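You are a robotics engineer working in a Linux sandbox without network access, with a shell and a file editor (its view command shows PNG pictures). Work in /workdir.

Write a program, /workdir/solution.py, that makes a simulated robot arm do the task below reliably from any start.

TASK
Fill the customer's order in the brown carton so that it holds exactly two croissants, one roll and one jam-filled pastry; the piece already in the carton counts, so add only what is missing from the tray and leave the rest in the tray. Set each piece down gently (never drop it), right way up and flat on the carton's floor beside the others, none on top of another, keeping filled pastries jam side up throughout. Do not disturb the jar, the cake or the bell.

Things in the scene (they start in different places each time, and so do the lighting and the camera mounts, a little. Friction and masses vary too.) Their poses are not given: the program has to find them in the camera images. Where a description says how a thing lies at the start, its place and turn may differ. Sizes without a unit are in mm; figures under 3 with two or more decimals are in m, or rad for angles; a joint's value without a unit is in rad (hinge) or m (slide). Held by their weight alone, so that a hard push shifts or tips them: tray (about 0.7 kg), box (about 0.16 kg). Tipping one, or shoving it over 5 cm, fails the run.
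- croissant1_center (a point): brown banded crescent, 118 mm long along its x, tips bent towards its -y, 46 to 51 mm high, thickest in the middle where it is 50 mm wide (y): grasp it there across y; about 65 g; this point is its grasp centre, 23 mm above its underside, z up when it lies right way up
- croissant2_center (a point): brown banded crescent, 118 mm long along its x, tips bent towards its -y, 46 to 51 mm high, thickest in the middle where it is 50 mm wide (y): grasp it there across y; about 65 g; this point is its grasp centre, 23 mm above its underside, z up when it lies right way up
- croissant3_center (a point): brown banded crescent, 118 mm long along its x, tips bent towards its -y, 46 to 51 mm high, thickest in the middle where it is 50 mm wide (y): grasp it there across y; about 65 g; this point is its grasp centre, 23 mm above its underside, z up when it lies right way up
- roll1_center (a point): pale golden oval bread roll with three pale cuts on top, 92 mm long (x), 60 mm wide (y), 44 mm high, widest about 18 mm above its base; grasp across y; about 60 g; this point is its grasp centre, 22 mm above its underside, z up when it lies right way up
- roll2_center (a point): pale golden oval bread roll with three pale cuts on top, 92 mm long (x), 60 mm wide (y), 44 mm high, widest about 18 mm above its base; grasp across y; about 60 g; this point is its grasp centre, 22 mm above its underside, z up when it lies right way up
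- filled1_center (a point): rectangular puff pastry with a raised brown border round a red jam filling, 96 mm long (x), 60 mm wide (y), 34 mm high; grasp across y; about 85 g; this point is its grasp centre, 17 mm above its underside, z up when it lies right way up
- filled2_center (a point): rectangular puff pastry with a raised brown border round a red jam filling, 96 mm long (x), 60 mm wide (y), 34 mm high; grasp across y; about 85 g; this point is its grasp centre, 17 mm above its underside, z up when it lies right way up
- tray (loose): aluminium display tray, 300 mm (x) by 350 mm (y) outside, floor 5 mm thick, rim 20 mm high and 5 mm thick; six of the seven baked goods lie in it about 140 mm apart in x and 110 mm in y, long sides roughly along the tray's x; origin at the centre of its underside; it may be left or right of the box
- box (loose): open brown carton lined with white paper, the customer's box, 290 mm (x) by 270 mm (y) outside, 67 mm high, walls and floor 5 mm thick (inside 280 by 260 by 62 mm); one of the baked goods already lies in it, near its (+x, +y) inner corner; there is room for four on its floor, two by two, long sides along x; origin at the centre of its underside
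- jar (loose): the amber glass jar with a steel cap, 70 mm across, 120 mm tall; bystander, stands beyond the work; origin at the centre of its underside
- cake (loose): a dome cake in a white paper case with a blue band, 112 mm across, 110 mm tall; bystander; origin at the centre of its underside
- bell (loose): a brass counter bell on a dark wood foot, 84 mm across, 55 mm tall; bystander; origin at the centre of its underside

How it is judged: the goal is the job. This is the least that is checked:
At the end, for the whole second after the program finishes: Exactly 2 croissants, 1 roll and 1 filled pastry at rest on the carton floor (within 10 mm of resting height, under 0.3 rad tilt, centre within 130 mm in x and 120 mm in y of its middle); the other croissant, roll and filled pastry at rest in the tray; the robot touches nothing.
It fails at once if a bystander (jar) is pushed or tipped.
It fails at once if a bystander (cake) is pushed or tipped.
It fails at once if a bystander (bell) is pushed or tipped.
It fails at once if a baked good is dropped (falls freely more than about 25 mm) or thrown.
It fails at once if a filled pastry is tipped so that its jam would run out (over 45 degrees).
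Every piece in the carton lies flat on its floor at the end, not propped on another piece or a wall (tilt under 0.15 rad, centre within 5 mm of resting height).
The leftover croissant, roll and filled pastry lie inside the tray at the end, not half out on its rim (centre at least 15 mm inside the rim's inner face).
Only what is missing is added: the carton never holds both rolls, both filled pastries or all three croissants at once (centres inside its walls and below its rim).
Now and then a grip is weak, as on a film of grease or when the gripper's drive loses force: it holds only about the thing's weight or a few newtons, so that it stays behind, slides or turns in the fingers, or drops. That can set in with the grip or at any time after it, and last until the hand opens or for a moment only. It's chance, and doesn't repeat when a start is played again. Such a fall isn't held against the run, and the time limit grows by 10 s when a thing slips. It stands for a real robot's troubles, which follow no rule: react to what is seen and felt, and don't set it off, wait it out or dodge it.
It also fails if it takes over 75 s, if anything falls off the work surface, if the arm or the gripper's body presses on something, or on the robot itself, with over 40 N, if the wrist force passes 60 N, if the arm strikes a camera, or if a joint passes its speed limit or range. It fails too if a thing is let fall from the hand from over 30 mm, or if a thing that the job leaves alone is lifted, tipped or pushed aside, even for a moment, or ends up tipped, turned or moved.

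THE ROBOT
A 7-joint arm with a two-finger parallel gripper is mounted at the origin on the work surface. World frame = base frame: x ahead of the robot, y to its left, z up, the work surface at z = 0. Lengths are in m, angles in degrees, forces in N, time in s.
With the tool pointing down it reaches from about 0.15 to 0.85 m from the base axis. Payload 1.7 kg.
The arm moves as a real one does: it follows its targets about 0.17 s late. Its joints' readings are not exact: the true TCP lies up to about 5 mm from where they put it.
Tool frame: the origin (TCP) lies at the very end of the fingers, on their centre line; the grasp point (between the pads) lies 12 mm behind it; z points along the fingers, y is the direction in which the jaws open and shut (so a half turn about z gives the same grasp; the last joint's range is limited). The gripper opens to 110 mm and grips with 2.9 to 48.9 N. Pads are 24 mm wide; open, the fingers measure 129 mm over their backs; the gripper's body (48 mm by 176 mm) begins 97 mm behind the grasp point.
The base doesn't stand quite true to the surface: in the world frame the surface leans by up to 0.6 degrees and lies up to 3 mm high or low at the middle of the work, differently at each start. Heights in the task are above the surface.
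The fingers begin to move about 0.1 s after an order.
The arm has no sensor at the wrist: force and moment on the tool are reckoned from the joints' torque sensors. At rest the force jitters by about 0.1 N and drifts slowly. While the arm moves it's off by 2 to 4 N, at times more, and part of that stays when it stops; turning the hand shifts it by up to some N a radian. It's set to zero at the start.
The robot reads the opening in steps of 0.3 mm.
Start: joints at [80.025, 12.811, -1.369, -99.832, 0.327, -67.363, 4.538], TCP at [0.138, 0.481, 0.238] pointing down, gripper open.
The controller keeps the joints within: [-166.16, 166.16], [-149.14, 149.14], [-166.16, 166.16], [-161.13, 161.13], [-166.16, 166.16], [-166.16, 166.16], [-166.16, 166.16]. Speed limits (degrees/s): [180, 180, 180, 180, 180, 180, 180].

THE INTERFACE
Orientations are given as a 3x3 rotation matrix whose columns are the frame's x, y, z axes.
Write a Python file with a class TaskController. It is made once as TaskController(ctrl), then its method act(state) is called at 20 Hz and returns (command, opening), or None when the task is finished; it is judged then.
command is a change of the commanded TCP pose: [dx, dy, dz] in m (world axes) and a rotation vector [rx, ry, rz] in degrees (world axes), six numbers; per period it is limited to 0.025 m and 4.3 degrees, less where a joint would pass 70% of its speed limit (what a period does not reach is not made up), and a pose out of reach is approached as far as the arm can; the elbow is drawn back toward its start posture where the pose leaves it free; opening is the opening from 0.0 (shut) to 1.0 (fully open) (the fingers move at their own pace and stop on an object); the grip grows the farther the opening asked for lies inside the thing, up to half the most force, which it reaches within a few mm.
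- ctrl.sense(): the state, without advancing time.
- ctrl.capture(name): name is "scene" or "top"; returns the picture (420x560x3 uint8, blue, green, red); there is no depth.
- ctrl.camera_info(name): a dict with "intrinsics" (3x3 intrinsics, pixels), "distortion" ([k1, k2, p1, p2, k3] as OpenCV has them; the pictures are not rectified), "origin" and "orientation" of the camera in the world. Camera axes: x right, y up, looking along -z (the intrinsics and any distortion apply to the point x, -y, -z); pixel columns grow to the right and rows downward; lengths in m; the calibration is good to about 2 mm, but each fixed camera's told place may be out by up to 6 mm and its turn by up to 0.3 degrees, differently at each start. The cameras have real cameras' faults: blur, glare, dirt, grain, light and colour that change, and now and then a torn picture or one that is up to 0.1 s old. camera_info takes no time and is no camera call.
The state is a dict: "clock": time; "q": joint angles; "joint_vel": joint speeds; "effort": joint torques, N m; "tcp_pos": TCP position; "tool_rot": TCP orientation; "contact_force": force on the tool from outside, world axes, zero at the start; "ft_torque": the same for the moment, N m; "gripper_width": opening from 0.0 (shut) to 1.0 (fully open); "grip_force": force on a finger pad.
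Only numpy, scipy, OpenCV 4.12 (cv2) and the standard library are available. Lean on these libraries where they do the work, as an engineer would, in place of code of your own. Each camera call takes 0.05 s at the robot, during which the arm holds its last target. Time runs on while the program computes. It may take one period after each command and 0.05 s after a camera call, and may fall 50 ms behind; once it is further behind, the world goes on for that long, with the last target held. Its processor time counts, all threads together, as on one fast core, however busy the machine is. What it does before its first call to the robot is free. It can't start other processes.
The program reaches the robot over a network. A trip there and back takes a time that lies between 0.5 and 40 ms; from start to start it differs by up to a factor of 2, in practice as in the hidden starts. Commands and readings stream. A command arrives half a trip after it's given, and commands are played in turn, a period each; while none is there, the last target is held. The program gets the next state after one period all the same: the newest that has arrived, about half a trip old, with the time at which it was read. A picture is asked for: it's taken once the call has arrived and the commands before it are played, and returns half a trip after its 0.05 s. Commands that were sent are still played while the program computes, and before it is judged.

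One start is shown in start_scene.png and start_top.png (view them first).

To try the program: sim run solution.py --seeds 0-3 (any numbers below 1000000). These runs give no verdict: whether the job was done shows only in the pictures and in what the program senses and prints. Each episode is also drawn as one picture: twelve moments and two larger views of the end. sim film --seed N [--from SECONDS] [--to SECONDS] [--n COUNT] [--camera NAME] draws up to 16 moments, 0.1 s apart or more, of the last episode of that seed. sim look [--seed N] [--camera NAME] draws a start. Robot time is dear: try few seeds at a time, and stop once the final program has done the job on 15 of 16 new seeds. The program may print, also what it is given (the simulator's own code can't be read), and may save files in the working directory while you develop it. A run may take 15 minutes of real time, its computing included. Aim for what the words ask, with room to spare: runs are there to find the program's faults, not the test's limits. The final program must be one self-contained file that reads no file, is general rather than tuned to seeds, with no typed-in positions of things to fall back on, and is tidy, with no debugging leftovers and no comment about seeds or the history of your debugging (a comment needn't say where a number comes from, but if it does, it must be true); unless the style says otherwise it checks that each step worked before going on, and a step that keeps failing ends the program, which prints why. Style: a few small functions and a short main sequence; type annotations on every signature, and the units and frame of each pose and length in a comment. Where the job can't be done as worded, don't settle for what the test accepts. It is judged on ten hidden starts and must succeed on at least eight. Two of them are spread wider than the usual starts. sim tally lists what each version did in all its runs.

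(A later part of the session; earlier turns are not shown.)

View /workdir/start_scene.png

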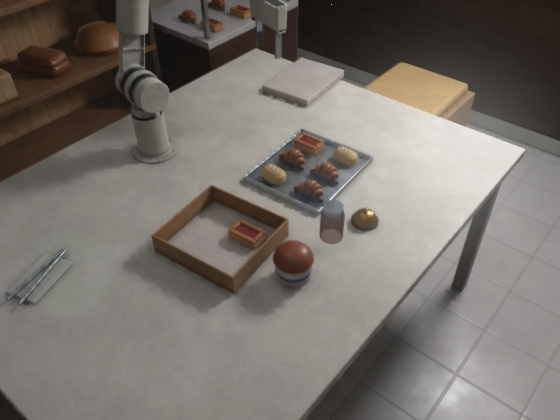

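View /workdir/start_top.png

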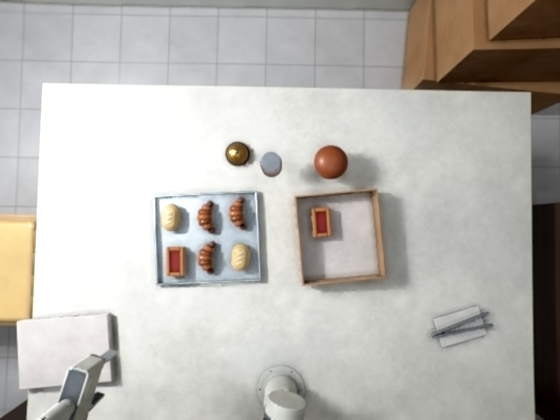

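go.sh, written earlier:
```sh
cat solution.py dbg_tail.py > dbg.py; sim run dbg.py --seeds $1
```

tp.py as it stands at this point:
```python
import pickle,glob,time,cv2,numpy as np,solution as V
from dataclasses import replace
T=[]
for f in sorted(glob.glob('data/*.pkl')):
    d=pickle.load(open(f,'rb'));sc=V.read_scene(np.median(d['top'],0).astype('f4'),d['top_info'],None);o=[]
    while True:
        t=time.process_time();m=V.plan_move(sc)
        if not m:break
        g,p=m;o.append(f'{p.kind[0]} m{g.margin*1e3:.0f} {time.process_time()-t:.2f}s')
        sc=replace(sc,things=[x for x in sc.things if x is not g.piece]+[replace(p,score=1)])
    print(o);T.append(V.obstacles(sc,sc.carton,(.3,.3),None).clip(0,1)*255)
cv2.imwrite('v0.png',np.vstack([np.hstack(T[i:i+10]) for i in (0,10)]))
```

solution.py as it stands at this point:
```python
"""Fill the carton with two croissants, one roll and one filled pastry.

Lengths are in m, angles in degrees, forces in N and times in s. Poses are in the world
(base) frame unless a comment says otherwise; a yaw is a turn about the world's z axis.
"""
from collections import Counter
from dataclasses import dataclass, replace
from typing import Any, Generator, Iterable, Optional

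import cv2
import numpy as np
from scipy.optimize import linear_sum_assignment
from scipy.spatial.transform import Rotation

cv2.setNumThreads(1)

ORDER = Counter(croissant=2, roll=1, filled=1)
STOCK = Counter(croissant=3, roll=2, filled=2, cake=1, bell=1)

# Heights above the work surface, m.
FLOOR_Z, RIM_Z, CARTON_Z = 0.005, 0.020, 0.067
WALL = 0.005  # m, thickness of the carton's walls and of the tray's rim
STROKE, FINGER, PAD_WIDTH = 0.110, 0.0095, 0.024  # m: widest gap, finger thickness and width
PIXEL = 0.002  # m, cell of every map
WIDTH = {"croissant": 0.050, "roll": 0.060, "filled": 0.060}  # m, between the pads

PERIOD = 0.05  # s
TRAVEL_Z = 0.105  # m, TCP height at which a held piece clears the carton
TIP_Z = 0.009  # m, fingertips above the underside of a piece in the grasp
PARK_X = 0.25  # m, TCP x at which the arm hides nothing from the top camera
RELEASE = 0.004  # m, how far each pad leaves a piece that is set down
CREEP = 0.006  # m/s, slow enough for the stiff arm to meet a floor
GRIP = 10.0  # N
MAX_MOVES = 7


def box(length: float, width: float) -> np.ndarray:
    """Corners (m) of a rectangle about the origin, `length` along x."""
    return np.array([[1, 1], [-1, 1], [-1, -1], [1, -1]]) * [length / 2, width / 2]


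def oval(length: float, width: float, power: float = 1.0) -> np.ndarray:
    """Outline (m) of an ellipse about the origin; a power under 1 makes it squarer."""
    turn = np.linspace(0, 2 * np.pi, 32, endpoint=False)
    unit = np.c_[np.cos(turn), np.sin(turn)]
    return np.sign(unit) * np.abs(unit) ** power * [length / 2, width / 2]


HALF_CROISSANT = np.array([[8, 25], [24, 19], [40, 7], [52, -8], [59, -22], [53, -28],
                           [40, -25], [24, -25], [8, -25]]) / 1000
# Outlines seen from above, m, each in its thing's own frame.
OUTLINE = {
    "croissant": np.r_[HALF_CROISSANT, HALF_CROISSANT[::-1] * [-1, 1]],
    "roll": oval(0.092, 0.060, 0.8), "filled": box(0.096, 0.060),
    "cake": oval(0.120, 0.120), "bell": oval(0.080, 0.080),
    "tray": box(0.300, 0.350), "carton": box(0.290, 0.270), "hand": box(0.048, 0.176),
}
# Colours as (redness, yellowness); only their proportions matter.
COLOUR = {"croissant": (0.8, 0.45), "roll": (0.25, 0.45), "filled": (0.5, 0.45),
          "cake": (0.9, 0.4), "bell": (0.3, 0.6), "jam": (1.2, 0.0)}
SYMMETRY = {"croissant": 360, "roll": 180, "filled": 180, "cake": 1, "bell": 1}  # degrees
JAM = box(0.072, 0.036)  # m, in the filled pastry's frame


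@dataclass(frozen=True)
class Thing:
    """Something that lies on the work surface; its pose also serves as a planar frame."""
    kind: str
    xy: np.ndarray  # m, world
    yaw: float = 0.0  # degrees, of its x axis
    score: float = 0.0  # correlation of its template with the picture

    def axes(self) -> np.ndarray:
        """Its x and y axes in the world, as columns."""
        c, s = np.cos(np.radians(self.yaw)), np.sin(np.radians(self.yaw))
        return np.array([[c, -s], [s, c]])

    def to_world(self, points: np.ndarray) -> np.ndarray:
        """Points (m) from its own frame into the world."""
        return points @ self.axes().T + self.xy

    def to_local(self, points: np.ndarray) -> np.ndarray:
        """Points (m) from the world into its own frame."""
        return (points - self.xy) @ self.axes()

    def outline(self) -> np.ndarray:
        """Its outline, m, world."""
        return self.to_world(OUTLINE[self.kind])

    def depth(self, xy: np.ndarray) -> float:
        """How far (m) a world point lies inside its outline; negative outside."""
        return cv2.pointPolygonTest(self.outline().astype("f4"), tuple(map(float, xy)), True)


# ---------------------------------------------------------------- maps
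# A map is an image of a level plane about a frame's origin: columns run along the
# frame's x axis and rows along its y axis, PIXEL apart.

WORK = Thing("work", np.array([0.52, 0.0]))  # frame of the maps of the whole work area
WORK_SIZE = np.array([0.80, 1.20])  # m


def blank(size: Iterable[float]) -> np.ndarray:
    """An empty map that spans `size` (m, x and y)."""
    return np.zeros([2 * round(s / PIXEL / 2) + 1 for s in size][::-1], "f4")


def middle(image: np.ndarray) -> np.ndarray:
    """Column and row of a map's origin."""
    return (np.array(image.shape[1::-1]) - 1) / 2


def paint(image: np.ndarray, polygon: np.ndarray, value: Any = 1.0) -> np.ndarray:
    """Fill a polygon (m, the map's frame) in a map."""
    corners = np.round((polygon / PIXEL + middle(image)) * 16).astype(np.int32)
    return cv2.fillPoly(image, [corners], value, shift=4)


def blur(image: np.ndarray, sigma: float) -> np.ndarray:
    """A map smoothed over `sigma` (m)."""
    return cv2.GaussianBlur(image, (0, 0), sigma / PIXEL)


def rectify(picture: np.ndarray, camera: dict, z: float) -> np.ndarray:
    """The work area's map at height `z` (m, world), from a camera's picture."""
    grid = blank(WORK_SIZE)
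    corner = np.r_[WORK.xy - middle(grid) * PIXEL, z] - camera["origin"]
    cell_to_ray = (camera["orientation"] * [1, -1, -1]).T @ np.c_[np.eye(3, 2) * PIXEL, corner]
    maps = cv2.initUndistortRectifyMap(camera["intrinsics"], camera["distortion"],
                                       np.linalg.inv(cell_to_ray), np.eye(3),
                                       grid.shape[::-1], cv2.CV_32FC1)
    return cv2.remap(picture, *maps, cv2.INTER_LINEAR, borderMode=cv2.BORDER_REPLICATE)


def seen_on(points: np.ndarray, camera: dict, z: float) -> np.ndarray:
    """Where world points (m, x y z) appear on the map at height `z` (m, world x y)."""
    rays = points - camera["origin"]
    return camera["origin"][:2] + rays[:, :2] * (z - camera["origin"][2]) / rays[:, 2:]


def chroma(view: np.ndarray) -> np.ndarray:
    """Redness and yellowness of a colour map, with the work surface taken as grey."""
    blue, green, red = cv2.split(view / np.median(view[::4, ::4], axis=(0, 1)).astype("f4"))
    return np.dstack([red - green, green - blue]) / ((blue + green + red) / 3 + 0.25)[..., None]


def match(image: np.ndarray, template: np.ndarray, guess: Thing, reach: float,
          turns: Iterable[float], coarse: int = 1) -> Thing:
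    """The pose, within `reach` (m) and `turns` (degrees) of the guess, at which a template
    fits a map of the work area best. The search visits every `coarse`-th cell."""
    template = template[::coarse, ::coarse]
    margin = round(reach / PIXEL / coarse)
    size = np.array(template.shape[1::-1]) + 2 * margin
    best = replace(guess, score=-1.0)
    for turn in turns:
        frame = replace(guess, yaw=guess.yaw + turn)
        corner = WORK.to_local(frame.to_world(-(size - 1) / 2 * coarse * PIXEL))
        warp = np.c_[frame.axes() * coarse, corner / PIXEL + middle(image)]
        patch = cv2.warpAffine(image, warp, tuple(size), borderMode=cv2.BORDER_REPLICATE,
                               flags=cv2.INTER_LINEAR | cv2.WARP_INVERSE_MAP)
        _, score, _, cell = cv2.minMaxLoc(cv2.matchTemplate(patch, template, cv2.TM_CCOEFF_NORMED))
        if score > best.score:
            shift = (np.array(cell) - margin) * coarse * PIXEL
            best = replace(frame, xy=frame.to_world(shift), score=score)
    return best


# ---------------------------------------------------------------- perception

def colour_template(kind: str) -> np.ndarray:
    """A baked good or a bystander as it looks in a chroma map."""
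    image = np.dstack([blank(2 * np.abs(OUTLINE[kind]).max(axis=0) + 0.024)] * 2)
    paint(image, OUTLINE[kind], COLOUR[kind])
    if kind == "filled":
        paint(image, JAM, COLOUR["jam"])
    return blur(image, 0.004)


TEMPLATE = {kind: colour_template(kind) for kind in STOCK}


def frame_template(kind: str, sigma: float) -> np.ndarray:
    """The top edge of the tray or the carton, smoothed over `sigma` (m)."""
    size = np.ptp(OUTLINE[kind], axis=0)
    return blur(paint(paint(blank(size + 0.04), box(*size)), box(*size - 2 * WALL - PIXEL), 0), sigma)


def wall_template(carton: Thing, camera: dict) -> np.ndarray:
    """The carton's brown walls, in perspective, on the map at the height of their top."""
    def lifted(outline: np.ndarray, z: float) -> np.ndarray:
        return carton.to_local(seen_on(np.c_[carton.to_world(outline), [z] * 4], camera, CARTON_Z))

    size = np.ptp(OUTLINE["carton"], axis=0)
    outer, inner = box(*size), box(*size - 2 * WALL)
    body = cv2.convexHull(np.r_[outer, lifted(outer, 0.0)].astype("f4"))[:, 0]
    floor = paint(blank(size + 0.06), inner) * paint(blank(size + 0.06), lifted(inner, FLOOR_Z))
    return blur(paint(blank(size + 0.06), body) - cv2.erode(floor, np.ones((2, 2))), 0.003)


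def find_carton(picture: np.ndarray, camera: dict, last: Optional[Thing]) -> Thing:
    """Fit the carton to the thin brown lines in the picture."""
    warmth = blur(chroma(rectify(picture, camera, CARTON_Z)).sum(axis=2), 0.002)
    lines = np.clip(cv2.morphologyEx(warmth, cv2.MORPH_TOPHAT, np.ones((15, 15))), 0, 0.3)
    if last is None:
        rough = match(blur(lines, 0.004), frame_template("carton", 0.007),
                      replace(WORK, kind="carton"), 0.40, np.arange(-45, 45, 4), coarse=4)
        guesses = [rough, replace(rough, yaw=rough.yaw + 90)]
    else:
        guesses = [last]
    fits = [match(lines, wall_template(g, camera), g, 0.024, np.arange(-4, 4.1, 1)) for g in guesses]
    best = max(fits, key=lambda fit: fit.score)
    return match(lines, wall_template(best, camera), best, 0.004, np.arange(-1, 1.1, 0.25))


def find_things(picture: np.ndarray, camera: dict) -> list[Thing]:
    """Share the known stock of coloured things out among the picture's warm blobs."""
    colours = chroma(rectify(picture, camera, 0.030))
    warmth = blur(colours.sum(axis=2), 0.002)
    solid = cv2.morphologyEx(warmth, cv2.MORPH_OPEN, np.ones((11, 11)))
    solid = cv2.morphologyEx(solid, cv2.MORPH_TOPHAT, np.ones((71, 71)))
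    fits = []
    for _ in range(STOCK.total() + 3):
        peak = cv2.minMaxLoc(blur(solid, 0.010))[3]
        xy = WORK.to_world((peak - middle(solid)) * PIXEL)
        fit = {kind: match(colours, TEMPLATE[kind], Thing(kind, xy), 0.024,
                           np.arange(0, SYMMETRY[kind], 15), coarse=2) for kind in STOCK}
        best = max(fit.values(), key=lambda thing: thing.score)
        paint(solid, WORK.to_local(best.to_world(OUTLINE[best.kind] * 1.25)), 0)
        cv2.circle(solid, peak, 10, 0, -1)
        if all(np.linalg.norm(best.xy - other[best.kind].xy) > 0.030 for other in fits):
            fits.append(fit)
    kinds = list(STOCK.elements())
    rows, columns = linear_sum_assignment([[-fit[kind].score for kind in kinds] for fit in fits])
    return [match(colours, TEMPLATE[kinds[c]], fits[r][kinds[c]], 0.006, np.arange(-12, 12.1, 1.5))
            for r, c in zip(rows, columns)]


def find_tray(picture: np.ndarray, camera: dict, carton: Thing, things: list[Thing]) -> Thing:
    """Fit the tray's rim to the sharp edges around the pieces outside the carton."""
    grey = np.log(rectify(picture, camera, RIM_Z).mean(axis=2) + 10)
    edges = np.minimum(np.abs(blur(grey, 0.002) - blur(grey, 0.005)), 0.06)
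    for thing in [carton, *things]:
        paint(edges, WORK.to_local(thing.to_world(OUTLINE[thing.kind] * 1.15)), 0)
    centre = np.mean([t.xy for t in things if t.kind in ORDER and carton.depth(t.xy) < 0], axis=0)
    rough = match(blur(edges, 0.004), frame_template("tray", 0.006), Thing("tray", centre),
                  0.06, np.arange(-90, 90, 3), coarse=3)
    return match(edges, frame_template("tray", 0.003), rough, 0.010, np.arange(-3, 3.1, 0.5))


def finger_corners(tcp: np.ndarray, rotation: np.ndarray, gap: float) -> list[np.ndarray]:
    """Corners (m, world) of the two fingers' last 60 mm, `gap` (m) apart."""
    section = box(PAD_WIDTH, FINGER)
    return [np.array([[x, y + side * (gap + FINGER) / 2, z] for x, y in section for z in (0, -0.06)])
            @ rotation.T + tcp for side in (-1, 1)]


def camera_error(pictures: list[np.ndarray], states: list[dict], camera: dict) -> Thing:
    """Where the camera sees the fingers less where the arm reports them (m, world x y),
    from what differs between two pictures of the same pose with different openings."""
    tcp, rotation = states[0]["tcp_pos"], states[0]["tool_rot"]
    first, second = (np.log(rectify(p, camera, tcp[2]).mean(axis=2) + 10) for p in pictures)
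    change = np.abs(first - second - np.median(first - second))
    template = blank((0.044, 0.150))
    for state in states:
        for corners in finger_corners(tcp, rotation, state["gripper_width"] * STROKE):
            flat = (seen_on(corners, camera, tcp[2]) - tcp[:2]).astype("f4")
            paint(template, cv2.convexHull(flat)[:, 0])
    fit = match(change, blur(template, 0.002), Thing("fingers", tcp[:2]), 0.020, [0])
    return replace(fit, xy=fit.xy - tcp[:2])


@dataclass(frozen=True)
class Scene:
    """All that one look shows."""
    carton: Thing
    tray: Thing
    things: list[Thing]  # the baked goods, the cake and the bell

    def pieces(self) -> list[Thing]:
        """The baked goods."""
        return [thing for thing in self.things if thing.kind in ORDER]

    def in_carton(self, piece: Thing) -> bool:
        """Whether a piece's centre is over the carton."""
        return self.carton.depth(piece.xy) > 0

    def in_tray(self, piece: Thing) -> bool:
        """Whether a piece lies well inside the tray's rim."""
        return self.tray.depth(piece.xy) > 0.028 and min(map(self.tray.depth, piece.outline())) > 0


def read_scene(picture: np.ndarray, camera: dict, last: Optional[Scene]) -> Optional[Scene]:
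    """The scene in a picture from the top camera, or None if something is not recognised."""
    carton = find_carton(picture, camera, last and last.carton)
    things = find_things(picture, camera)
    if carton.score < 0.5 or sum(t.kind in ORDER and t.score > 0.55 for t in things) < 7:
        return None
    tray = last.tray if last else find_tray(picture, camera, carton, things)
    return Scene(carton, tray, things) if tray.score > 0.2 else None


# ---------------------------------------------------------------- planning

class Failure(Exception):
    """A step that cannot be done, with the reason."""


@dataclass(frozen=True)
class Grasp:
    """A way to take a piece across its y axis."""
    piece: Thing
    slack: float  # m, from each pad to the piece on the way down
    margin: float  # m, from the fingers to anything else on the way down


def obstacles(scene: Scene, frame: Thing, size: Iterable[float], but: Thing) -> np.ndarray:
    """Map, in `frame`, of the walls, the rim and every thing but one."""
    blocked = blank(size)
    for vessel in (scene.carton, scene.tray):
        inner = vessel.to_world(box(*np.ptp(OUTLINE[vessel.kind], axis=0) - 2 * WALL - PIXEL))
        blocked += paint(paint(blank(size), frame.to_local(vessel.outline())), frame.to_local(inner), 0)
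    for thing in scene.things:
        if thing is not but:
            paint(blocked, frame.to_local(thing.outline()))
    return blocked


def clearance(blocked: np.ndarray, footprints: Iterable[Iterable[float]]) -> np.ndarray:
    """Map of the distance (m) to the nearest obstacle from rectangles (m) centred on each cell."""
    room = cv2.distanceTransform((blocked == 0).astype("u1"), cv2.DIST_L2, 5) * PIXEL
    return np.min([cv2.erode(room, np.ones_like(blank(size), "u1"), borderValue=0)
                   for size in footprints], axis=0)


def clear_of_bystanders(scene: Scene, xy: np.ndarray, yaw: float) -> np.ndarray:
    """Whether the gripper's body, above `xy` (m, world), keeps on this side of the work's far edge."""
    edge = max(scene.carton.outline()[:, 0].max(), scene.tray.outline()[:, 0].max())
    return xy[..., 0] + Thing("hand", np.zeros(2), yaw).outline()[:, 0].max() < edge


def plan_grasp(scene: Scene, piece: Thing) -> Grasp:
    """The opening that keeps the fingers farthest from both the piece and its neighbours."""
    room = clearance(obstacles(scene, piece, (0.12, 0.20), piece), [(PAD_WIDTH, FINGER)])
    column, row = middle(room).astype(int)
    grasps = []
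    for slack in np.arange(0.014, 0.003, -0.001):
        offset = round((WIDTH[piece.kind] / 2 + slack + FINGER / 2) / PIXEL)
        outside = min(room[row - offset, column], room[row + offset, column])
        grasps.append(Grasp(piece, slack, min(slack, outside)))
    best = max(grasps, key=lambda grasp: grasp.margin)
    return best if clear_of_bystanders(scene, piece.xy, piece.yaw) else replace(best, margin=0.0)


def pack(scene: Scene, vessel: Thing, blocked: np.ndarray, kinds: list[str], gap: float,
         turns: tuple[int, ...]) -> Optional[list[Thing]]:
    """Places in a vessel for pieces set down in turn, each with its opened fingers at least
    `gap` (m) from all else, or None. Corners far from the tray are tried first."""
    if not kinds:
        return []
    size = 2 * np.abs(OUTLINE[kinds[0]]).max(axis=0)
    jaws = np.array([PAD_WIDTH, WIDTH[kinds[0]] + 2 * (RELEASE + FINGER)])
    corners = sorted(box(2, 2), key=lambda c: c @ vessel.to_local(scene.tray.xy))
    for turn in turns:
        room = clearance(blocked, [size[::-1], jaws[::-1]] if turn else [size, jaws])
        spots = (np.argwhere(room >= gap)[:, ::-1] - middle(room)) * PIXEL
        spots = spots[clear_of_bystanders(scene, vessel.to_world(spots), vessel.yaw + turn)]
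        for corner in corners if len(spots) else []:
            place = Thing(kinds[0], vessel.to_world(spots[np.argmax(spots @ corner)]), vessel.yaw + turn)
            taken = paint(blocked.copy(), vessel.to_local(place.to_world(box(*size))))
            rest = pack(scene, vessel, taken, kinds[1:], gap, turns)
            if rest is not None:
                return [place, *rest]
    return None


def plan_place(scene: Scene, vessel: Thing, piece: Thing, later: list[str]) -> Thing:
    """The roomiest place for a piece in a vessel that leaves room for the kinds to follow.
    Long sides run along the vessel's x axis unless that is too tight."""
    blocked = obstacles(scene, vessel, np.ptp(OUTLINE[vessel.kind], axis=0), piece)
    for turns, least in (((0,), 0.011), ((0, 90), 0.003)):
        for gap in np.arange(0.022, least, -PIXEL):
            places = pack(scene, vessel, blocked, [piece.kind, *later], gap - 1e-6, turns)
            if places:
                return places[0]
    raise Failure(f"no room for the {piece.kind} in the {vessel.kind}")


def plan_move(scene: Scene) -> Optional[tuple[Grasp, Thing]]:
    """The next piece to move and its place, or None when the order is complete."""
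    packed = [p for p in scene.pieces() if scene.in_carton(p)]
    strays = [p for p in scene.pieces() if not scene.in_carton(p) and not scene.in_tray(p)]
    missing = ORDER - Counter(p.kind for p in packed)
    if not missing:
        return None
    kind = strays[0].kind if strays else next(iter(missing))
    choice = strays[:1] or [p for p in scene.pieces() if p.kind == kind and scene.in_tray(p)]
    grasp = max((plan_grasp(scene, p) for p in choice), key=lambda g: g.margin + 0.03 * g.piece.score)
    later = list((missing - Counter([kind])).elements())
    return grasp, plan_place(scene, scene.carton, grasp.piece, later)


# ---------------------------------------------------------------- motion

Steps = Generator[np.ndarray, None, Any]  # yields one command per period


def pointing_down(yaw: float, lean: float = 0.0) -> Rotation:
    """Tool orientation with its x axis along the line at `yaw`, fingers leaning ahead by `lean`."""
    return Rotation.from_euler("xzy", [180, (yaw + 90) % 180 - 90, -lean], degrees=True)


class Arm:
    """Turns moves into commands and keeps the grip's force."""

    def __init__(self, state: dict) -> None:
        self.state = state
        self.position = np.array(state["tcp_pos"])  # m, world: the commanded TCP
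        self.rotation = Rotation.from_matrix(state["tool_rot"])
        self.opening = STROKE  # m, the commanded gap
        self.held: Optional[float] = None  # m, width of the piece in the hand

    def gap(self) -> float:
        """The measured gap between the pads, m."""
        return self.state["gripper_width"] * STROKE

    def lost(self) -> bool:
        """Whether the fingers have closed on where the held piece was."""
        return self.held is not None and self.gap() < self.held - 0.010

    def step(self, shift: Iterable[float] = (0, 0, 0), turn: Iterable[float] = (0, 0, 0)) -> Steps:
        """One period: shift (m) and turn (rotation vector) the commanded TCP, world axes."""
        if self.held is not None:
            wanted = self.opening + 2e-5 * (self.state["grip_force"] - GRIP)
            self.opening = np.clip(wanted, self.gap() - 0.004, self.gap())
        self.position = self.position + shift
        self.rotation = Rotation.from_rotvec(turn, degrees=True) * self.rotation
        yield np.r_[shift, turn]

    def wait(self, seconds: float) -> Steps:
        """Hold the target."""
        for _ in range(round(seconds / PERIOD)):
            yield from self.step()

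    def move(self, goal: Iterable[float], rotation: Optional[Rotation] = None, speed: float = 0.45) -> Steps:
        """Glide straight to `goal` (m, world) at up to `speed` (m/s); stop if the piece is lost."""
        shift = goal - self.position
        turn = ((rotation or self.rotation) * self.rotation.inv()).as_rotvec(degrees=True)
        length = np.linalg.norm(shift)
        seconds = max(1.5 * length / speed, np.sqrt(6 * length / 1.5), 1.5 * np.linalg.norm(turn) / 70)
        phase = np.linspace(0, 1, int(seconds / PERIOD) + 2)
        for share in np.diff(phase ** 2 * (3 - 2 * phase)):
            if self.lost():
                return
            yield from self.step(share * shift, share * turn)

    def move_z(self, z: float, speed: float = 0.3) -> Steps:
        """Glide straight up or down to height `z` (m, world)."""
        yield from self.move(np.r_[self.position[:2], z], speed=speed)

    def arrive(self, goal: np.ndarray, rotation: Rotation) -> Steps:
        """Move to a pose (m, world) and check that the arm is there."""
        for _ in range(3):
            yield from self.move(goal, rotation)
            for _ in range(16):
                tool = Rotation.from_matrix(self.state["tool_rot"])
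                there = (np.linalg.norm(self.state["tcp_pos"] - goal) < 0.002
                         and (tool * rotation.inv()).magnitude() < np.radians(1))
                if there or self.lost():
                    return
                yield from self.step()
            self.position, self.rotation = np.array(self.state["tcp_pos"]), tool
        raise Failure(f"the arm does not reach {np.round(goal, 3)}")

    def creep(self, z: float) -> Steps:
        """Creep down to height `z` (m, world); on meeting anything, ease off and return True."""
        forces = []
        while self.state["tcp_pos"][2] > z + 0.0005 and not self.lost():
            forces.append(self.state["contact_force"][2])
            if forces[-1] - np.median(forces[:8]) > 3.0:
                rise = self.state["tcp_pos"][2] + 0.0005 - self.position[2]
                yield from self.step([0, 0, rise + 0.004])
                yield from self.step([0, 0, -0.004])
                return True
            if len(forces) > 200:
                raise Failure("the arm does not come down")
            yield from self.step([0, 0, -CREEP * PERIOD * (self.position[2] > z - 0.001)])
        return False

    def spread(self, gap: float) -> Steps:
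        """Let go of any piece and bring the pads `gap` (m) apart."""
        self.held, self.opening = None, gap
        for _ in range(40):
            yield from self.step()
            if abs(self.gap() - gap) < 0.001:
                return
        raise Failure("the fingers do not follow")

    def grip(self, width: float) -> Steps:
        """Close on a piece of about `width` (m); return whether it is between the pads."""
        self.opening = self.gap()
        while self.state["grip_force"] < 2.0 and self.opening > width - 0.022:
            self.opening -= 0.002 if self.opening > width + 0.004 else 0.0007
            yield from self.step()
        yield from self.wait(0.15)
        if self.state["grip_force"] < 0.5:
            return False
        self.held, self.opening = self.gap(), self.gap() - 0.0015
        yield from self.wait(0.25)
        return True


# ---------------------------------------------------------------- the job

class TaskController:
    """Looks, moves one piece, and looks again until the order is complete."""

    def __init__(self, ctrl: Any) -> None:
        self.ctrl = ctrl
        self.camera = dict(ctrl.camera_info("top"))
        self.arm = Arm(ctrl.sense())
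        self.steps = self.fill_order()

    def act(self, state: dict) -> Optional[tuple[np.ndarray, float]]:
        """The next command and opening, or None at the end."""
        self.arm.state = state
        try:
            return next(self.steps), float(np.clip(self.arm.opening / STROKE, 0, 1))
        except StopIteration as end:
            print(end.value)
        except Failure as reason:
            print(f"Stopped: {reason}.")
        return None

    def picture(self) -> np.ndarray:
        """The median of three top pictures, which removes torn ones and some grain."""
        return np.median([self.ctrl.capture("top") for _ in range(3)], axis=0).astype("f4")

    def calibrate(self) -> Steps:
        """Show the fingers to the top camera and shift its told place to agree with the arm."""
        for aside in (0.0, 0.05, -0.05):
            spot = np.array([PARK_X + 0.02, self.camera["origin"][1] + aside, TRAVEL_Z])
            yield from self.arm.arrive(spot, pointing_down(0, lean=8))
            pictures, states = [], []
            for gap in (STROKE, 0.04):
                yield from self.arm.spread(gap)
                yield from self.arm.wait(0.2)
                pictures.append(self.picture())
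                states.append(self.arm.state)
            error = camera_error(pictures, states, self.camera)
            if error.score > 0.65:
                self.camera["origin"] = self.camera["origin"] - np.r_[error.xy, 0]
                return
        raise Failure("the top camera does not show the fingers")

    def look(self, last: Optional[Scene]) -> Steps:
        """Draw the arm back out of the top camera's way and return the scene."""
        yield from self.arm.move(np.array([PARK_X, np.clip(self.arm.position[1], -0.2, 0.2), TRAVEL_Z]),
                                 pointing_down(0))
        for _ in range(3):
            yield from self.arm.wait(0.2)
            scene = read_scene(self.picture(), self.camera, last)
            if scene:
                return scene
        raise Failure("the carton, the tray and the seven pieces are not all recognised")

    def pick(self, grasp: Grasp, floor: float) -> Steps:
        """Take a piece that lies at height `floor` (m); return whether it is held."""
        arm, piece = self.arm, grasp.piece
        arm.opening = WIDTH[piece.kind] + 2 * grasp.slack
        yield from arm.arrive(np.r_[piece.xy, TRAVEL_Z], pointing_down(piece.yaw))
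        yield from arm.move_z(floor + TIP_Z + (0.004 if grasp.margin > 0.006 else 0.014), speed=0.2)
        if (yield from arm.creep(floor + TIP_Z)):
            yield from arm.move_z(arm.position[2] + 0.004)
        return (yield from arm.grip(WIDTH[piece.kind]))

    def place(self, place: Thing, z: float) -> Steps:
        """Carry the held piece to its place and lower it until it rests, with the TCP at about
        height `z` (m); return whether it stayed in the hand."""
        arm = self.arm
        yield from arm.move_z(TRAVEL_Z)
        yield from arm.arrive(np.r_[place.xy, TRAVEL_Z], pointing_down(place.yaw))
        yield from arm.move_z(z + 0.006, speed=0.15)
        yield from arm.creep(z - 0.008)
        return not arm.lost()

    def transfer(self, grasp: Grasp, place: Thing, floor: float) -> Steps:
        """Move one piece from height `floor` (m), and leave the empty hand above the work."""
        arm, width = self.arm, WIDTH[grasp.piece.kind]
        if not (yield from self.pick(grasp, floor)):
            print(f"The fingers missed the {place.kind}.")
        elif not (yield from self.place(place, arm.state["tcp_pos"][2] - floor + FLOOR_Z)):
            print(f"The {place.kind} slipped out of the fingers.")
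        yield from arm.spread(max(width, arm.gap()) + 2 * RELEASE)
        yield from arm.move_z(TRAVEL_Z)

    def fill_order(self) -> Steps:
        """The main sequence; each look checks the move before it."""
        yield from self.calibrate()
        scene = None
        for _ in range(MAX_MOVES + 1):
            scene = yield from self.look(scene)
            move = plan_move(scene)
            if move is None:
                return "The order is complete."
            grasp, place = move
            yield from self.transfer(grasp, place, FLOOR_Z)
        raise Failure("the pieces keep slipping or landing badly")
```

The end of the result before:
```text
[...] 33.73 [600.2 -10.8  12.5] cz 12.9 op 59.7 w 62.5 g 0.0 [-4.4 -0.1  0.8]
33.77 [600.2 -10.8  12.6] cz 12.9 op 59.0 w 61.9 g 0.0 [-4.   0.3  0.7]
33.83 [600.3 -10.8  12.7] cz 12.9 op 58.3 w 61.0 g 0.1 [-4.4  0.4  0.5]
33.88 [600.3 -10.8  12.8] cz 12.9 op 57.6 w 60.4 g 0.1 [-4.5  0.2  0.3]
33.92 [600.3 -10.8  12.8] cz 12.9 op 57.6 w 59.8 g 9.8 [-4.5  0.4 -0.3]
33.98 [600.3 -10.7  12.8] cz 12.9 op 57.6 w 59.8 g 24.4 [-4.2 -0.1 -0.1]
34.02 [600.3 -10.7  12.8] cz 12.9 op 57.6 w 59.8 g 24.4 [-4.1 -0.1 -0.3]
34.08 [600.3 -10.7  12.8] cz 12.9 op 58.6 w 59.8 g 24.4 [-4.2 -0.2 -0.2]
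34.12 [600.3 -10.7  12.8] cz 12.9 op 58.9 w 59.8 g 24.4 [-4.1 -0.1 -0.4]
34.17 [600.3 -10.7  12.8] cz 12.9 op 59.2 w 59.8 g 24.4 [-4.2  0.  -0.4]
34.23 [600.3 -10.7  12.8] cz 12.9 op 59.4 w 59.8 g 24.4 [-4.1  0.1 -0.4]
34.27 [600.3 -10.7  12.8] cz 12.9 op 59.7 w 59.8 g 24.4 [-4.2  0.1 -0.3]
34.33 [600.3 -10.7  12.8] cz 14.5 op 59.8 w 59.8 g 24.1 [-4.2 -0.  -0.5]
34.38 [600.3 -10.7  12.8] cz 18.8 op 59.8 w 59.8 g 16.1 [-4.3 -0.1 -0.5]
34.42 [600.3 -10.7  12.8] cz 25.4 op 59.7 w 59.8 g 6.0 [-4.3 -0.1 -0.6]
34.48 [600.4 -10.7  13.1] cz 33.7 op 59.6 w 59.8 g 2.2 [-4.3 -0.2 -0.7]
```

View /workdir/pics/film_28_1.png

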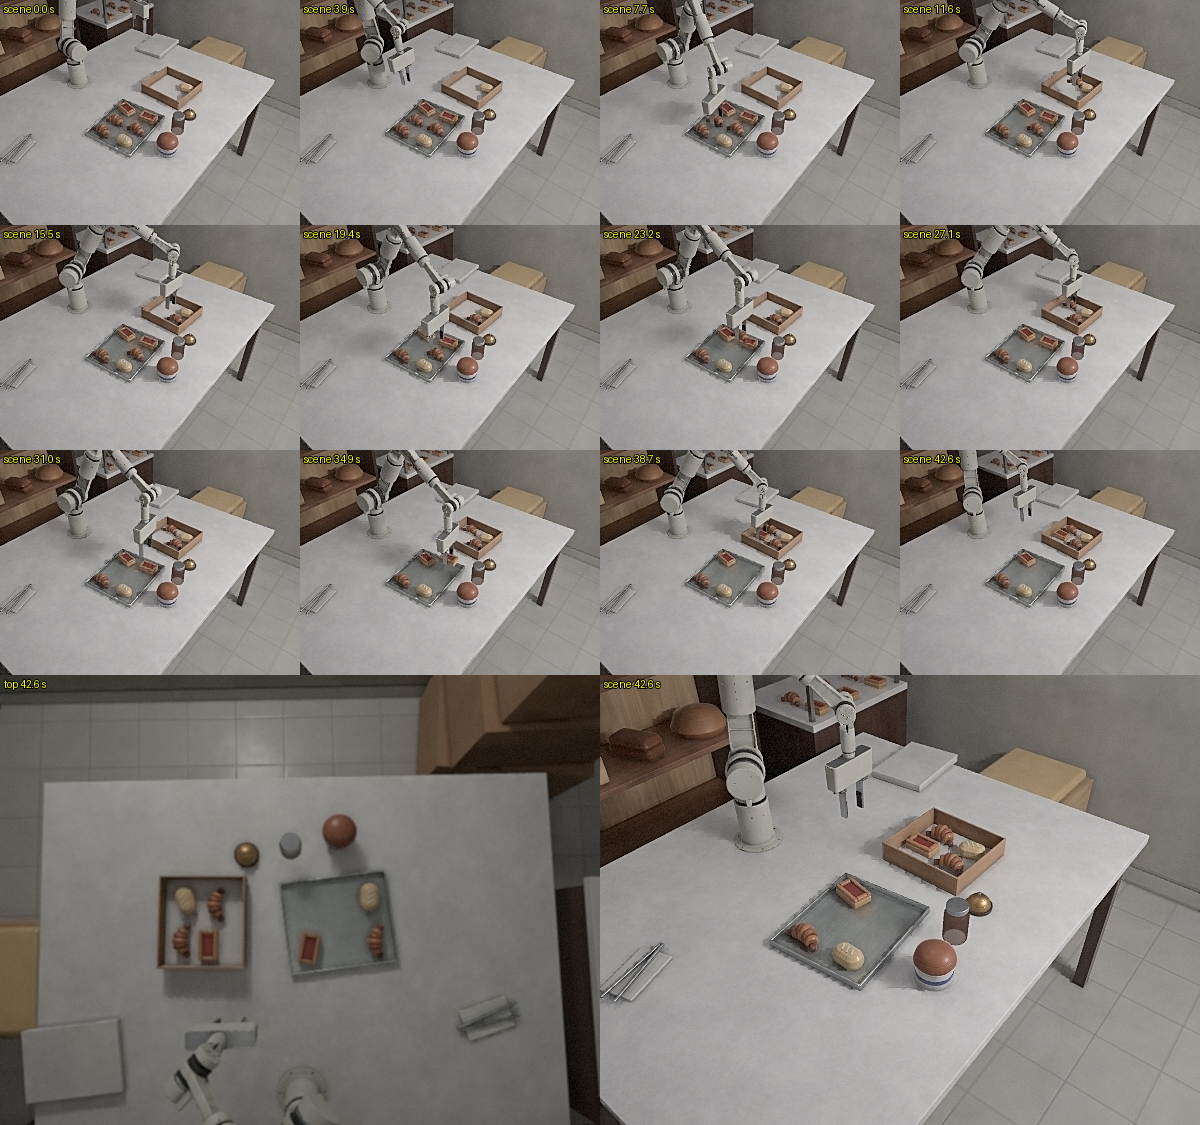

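```bash
cd /workdir; python3 - <<'E'
s=open('solution.py').read()
def sub(a,b,new):
    global s
    i=s.index(a);j=s.index(b,i) if b else len(s);s=s[:i]+new+s[j:]
def rep(a,b):
    global s
    assert s.count(a)==1,a
    s=s.replace(a,b)
rep('def find_things(picture: np.ndarray, camera: dict)','def find_things(picture: np.ndarray, camera: dict, carton: Thing)')
rep('things = find_things(picture, camera)','things = find_things(picture, camera, carton)')
rep('''    fits = []
    for _ in range(STOCK.total() + 3):
''','''    solid *= 1 - ring(solid, WORK, carton, 0.016, 0.016)
    fits = []
    for _ in range(2 * STOCK.total()):
''')
rep('''            fits.append(fit)
''','''            fits.append(fit)
        if sum(max(thing.score for thing in f.values()) > 0.86 for f in fits) == STOCK.total():
            break
''')
rep('''def blur(''','''def ring(like: np.ndarray, frame: Thing, vessel: Thing, outside: float, inside: float) -> np.ndarray:
    """Map, in `frame`, of a band reaching `outside` and `inside` (m) of a vessel's outline."""
    outer, inner = (frame.to_local(vessel.to_world(box(*vessel.size() + 2 * grown)))
                    for grown in (outside, -inside - PIXEL / 2))
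    return paint(paint(np.zeros_like(like), outer), inner, 0)


def blur(''')
rep('''    def depth(''','''    def size(self) -> np.ndarray:
        """Length and width (m) of the box about its origin that holds its outline."""
        return 2 * np.abs(OUTLINE[self.kind]).max(axis=0)

    def depth(''')
rep('''        inner = vessel.to_world(box(*np.ptp(OUTLINE[vessel.kind], axis=0) - 2 * WALL - PIXEL))
        blocked += paint(paint(blank(size), frame.to_local(vessel.outline())), frame.to_local(inner), 0)
''','''        blocked += ring(blocked, frame, vessel, 0.0, WALL)
''')
rep("np.ptp(OUTLINE[vessel.kind], axis=0), piece)","vessel.size(), piece)")
rep('''    size = np.ptp(OUTLINE["carton"], axis=0)
''','''    size = carton.size()
''')
rep('''GRIP = 10.0  # N
''','''SQUEEZE = 0.016  # m, how far inside a piece the fingers are told to close
FIRM = 12.0  # N, least pad force of a sound grip
''')
rep('TIP_Z = 0.009','TIP_Z = 0.010')
rep('''

def read_scene''','''
    def seated(self, piece: Thing) -> bool:
        """Whether a piece lies in the carton over neither a wall nor another piece."""
        others = [p for p in self.pieces() if p is not piece]
        return all(self.carton.depth(xy) > WALL and all(p.depth(xy) < 0.003 for p in others)
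                   for xy in piece.outline()) and all(
                       piece.depth(xy) < 0.003 for p in others for xy in p.outline())

    def nearest(self, piece: Thing) -> Thing:
        """This look's sighting of a piece that has not moved since an earlier look."""
        return min((p for p in self.pieces() if p.kind == piece.kind),
                   key=lambda p: np.linalg.norm(p.xy - piece.xy))

    def trace(self, piece: Thing, before: "Scene") -> Thing:
        """This look's sighting of the one piece that was moved since the look `before`."""
        unmoved = [self.nearest(p) for p in before.pieces() if p is not piece]
        return next(p for p in self.pieces() if p.kind == piece.kind and p not in unmoved)


def read_scene''')
rep('''@dataclass(frozen=True)
class Thing''','''@dataclass(frozen=True, eq=False)
class Thing''')
sub('def plan_move','# ------','''def plan_move(scene: Scene, handled: Optional[Thing], upset: list[Thing]) -> Optional[tuple[Grasp, Thing]]:
    """The next piece to move and its place, or None when the order is complete. `handled` is
    the piece moved last; those in `upset` have turned over and belong in the tray."""
    packed = [p for p in scene.pieces() if scene.in_carton(p)]
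    if handled in upset and not scene.in_tray(handled):
        return plan_grasp(scene, handled), plan_place(scene, scene.tray, handled, [])
    if handled and not scene.in_tray(handled) and not scene.seated(handled):
        packed = [p for p in packed if p is not handled]
        choice = [handled]
    else:
        choice = [p for p in scene.pieces() if p not in packed and p not in upset]
    missing = ORDER - Counter(p.kind for p in packed)
    if not missing:
        return None
    grasps = [plan_grasp(scene, p) for p in choice if p.kind in missing]
    if not grasps:
        raise Failure("no sound piece is left to complete the order")
    grasp = max(grasps, key=lambda g: (g.piece is handled and g.margin > 0.005,
                                       g.margin + 0.03 * g.piece.score))
    later = list((missing - Counter([grasp.piece.kind])).elements())
    return grasp, plan_place(scene, scene.carton, grasp.piece, later)


''')
sub('class Arm:','# ------','''class Arm:
    """Turns moves into commands and watches the grip."""

    def __init__(self, state: dict) -> None:
        self.state = state
        self.position = np.array(state["tcp_pos"])  # m, world: the commanded TCP
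        self.rotation = Rotation.from_matrix(state["tool_rot"])
        self.opening = STROKE  # m, the commanded gap
        self.held: Optional[float] = None  # m, gap at which the piece in the hand was gripped

    def gap(self) -> float:
        """The measured gap between the pads, m."""
        return self.state["gripper_width"] * STROKE

    def height(self) -> float:
        """The measured height of the TCP, m, world."""
        return self.state["tcp_pos"][2]

    def slipping(self) -> bool:
        """Whether the grip has gone weak or the piece is sliding out of it."""
        return self.state["grip_force"] < FIRM or self.gap() < self.held - 0.003

    def lost(self) -> bool:
        """Whether the fingers have closed on where the held piece was."""
        return self.held is not None and self.gap() < self.opening + 0.002

    def step(self, shift: Iterable[float] = (0, 0, 0), turn: Iterable[float] = (0, 0, 0)) -> Steps:
        """One period: shift (m) and turn (rotation vector) the commanded TCP, world axes."""
        self.position = self.position + shift
        self.rotation = Rotation.from_rotvec(turn, degrees=True) * self.rotation
        yield np.r_[shift, turn]

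    def wait(self, seconds: float) -> Steps:
        """Hold the target."""
        for _ in range(round(seconds / PERIOD)):
            yield from self.step()

    def move(self, goal: np.ndarray, rotation: Optional[Rotation] = None, speed: float = 0.5,
             until: Optional[Callable[[], bool]] = None) -> Steps:
        """Glide straight to `goal` (m, world) at up to `speed` (m/s), or until a condition
        holds; by default that is the loss of the held piece."""
        shift = goal - self.position
        turn = ((rotation or self.rotation) * self.rotation.inv()).as_rotvec(degrees=True)
        length = np.linalg.norm(shift)
        seconds = max(1.5 * length / speed, np.sqrt(6 * length / 1.5), 1.5 * np.linalg.norm(turn) / 70)
        phase = np.linspace(0, 1, int(seconds / PERIOD) + 2)
        for share in np.diff(phase ** 2 * (3 - 2 * phase)):
            if (until or self.lost)():
                return
            yield from self.step(share * shift, share * turn)

    def move_z(self, z: float, until: Optional[Callable[[], bool]] = None) -> Steps:
        """Glide straight up or down to height `z` (m, world)."""
        yield from self.move(np.r_[self.position[:2], z], speed=0.2, until=until)

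    def arrive(self, goal: np.ndarray, rotation: Rotation, speed: float = 0.5) -> Steps:
        """Move to a pose (m, world) and check that the arm is there."""
        for _ in range(3):
            yield from self.move(goal, rotation, speed)
            for _ in range(16):
                tool = Rotation.from_matrix(self.state["tool_rot"])
                there = (np.linalg.norm(self.state["tcp_pos"] - goal) < 0.002
                         and (tool * rotation.inv()).magnitude() < np.radians(1))
                if there or self.lost():
                    return
                yield from self.step()
            self.position, self.rotation = np.array(self.state["tcp_pos"]), tool
        raise Failure(f"the arm does not reach {np.round(goal, 3)}")

    def feel_down(self, z: float, speed: float, force: float) -> Steps:
        """Lower the target to height `z` (m, world) at `speed` (m/s). If the upward force
        grows by `force` (N) on the way, ease off and return True."""
        forces = []
        while self.position[2] > z and not self.lost():
            forces.append(self.state["contact_force"][2])
            if forces[-1] - np.median(forces[:8]) > force:
                # The arm lags its target: a brief overshoot upward stops it sooner.
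                yield from self.step([0, 0, self.height() + 0.005 - self.position[2]])
                yield from self.step([0, 0, -0.0045])
                return True
            yield from self.step([0, 0, -speed * PERIOD])
        return False

    def spread(self, gap: float) -> Steps:
        """Let go of any piece and bring the pads `gap` (m) apart."""
        self.held, self.opening = None, min(gap, STROKE)
        for _ in range(40):
            yield from self.step()
            if abs(self.gap() - self.opening) < 0.001:
                return
        raise Failure("the fingers do not follow")

    def grip(self, width: float) -> Steps:
        """Close gently on a piece of about `width` (m); return whether it is held firmly."""
        while self.opening > width - SQUEEZE:
            self.opening -= 0.002 if self.state["grip_force"] < FIRM else 0.008
            yield from self.step()
        yield from self.wait(0.2)
        self.held, self.opening = self.gap(), self.gap() - SQUEEZE
        return not self.slipping()


''')
sub('    def pick(',None,'''    def pick(self, grasp: Grasp) -> Steps:
        """Close the fingers on a piece; return whether it is held firmly."""
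        arm, piece = self.arm, grasp.piece
        if grasp.margin < 0.002:
            raise Failure(f"there is no room for the fingers beside the {piece.kind}")
        arm.opening = WIDTH[piece.kind] + 2 * grasp.slack
        yield from arm.arrive(np.r_[piece.xy, TRAVEL_Z], pointing_down(piece.yaw))
        yield from arm.move_z(GRASP_Z + 0.004 if grasp.margin > 0.006 else RIM_Z + 0.008)
        if (yield from arm.feel_down(GRASP_Z, CREEP, 4.0)):
            yield from arm.move_z(arm.position[2] + 0.004)
        for _ in range(2):
            if (yield from arm.grip(WIDTH[piece.kind])):
                return True
            yield from arm.spread(WIDTH[piece.kind] + 2 * grasp.slack)
        return False

    def set_down(self, z: float) -> Steps:
        """Lower the held piece until it rests, which is due with the TCP near height `z` (m).
        The early slowing allows for a piece that has slid down in the fingers."""
        yield from self.arm.move_z(min(self.arm.position[2], z + 0.026))
        yield from self.arm.feel_down(z + 0.006, 0.030, 8.0)
        yield from self.arm.feel_down(z - 0.007, CREEP, 3.5)

    def transfer(self, grasp: Grasp, place: Thing) -> Steps:
        """Move one piece and leave the empty hand above the work. A piece that slips during
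        the lift is put back. Returns the piece's yaw if it fell from a height, else None."""
        arm, piece, fell_at = self.arm, grasp.piece, None
        if (yield from self.pick(grasp)):
            z, start = arm.height(), arm.rotation
            yield from arm.move_z(TRAVEL_Z, until=arm.slipping)
            if arm.slipping():
                print(f"The grip on the {piece.kind} gave way during the lift.")
            else:
                yield from arm.arrive(np.r_[place.xy, TRAVEL_Z], pointing_down(place.yaw), speed=0.4)
            yield from self.set_down(z)
            if arm.lost():
                print(f"The {piece.kind} slipped out of the fingers.")
                if arm.height() > z + 0.045:
                    fell_at = piece.yaw + (arm.rotation * start.inv()).as_rotvec(degrees=True)[2]
            yield from arm.spread(max(WIDTH[piece.kind], arm.gap()) + 2 * RELEASE)
        yield from arm.move_z(TRAVEL_Z)
        return fell_at

    def fill_order(self) -> Steps:
        """The main sequence; each look checks the move before it."""
        yield from self.calibrate()
        scene = yield from self.look(None)
        handled, upset, moves = None, [], 0
        while move := plan_move(scene, handled, upset):
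            if (moves := moves + 1) > MAX_MOVES:
                raise Failure("the pieces keep slipping or landing badly")
            grasp, place = move
            fell_at = yield from self.transfer(grasp, place)
            before, scene = scene, (yield from self.look(scene))
            handled = scene.trace(grasp.piece, before)
            upset = [handled if p is grasp.piece else scene.nearest(p) for p in upset]
            if fell_at is not None and turned_over(handled, fell_at):
                upset.append(handled)
        return "The order is complete."
''')
rep('''TIP_Z = 0.010  # m, fingertips above the underside of a piece in the grasp''','''GRASP_Z = FLOOR_Z + 0.009  # m, TCP height at which a piece is gripped''')
rep('Any, Generator','Any, Callable, Generator')
rep('''# ---------------------------------------------------------------- planning''','''def turned_over(piece: Thing, yaw: float) -> bool:
    """Whether a piece that fell with the given yaw has landed on its side or back: it then
    fits its template badly or, being a croissant, curves the other way."""
    mirrored = piece.kind == "croissant" and np.cos(np.radians(piece.yaw - yaw)) < 0
    return mirrored or piece.score < 0.8


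# ---------------------------------------------------------------- planning''')
open('solution.py','w').write(s)
E
sed -i 's/plan_move(sc)/plan_move(sc,None,[])/' tp.py; python3 tp.py | head -3; sh go.sh 0,6,16,20
```

View /workdir/pics/look_1.png

```text
['f m14 0.00s', 'r m14 0.00s', 'c m14 0.00s']
['c m14 0.00s', 'c m13 0.00s', 'r m12 0.00s']
['f m14 0.00s', 'c m14 0.00s', 'c m14 0.00s']
seed 0: ran (42.74 s, 1.61 s of it while the program computed)
  peaks (forces smoothed over 0.04 s; joint_speed as a share of its limit): {'wrist_N': 8.02, 'joint_speed': 0.38}
  printed:
    id 53237
      3.3 calib [6. 4. 0.]
      4.0 look  carton [ 0.58  -0.269] 3.0 cC0.94 cT0.92 fT0.93 rT0.93 fT0.91 rT0.97 cT0.90
      4.0 roll [0.496 0.028] -4 margin 14 -> [ 0.512 -0.337] 3 w 57.7->57.7 F 24.3..24.3 z 13.8->11.5 Fz 9
     16.0 look err [ 2.3 -1.2] 0 carton [ 0.58  -0.269] 3.0 cC0.94 cT0.92 fT0.93 rT0.97 rC0.96 fT0.91 cT0.90
     16.0 filled [0.62  0.007] 172 margin 14 -> [ 0.509 -0.243] 3 w 59.8->59.8 F 24.4..24.5 z 13.7->12.5 Fz 7
     27.7 look err [-0.7 -1.1] 0 carton [ 0.58  -0.269] 3.0 fC0.96 cC0.93 cT0.92 fT0.91 rC0.94 rT0.97 cT0.90
     27.7 croissant [0.498 0.136] 3 margin 14 -> [ 0.64  -0.336] 3 w 50.0->50.0 F 24.2..24.2 z 13.8->10.9 Fz 8
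     40.8 look err [ 0.1 -3.8] -2 carton [ 0.58  -0.269] 3.0 cC0.93 fC0.96 cC0.93 rT0.97 rC0.94 fT0.91 cT0.90
    The order is complete.
seed 6: ran (42.52 s, 1.55 s of it while the program computed)
  peaks (forces smoothed over 0.04 s; joint_speed as a share of its limit): {'wrist_N': 7.93, 'joint_speed': 0.41}
  printed:
    id 56119
      3.2 calib [-2. -2.  0.]
      3.9 look  carton [ 0.475 -0.253] -2.0 fT0.96 fC0.97 cT0.92 cT0.92 cT0.92 rT0.96 rT0.97
      3.9 roll [0.473 0.134] 168 margin 14 -> [ 0.553 -0.326] -2 w 58.0->58.0 F 23.5..23.5 z 13.8->12.1 Fz 8
     16.2 look err [7.  0.3] 0 carton [ 0.477 -0.255] -2.0 fT0.96 fC0.96 cT0.92 cT0.92 cT0.92 rT0.97 rC0.91
     16.2 croissant [0.606 0.234] 348 margin 14 -> [ 0.409 -0.329] -2 w 49.7->49.7 F 24.4..24.4 z 13.8->14.6 Fz 10
     28.8 look err [ 5.4 -2.9] 0 carton [ 0.477 -0.253] -2.0 fT0.96 fC0.96 cT0.92 cT0.93 cC0.89 rT0.98 rC0.90
     28.8 croissant [0.604 0.118] 3 margin 14 -> [ 0.538 -0.237] -2 w 50.3->50.3 F 24.1..24.1 z 13.8->13.8 Fz 8
     40.6 look err [ 4.  -0.5] -1 carton [ 0.477 -0.253] -2.0 fT0.96 fC0.96 cT0.92 cC0.88 cC0.92 rT0.98 rC0.88
    The order is complete.
seed 16: ran (42.41 s, 1.51 s of it while the program computed)
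  peaks (forces smoothed over 0.04 s; joint_speed as a share of its limit): {'wrist_N': 8.19, 'joint_speed': 0.42}
  printed:
    id 52759
      3.3 calib [ 0. -2.  0.]
      4.0 look  carton [0.524 0.263] 4.8 fT0.95 fT0.95 cT0.94 cT0.95 cT0.95 rT0.97 rC0.92
      4.0 croissant [ 0.464 -0.156] 348 margin 14 -> [0.589 0.228] 5 w 49.7->49.7 F 24.4..24.4 z 14.0->12.0 Fz 7
     16.2 look err [-3.3 -3.9] 1 carton [0.524 0.263] 4.5 fT0.95 fT0.95 cT0.94 cT0.95 cC0.94 rT0.97 rC0.92
     16.2 croissant [ 0.46  -0.054] 2 margin 14 -> [0.467 0.33 ] 4 w 49.7->49.7 F 24.4..24.4 z 14.0->12.1 Fz 7
     28.2 look err [-2.9 -4.1] 0 carton [0.524 0.263] 4.8 fT0.95 fT0.95 cT0.95 cC0.93 cC0.94 rT0.97 rC0.92
     28.2 filled [ 0.6   -0.162] 3 margin 13 -> [0.458 0.235] 5 w 59.8->59.8 F 24.4..24.5 z 13.9->12.5 Fz 10
     40.5 look err [-5.9  1.3] -2 carton [0.524 0.263] 4.8 fT0.95 fC0.91 cT0.95 cC0.93 cC0.94 rT0.97 rC0.92
    The order is complete.
seed 20: ran (45.43 s, 1.48 s of it while the program computed)
  peaks (forces smoothed over 0.04 s; joint_speed as a share of its limit): {'wrist_N': 12.36, 'joint_speed': 0.53}
  printed:
    id 53908
      3.2 calib [ 0. -4.  0.]
      4.0 look  carton [0.461 0.12 ] 6.5 fT0.97 fT0.95 cT0.93 cT0.94 cT0.95 rT0.97 rC0.96
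      4.0 filled [ 0.398 -0.418] -4 margin 14 -> [0.536 0.098] 6 w 59.8->59.8 F 24.4..24.5 z 14.0->11.5 Fz 8
     17.1 look err [0.3 4.1] -0 carton [0.461 0.12 ] 6.5 fT0.97 fC0.96 cT0.93 cT0.94 cT0.93 rT0.97 rC0.94
     17.1 croissant [ 0.543 -0.419] 8 margin 14 -> [0.393 0.184] 6 w 49.7->49.7 F 24.4..24.4 z 13.9->9.4 Fz 12
     30.7 look err [-3.   3.7] -0 carton [0.461 0.12 ] 6.5 fT0.97 fC0.96 cT0.93 cT0.94 cC0.92 rT0.97 rC0.93
     30.7 croissant [ 0.54  -0.308] -4 margin 14 -> [0.406 0.103] 6 w 49.7->49.7 F 24.4..24.4 z 14.0->10.8 Fz 14
     43.5 look err [-0.4  0.4] -0 carton [0.463 0.12 ] 6.5 fT0.97 fC0.96 cT0.93 cC0.91 cC0.92 rT0.97 rC0.94
    The order is complete.
seed 0 drawn, picture: /workdir/pics/film_32_0.png
seed 6 drawn, picture: /workdir/pics/film_32_6.png
seed 16 drawn, picture: /workdir/pics/film_32_16.png
seed 20 drawn, picture: /workdir/pics/film_32_20.png
4 run
[ WARN:0@11.418] global loadsave.cpp:1063 imwrite_ Unsupported depth image for selected encoder is fallbacked to CV_8U.
```

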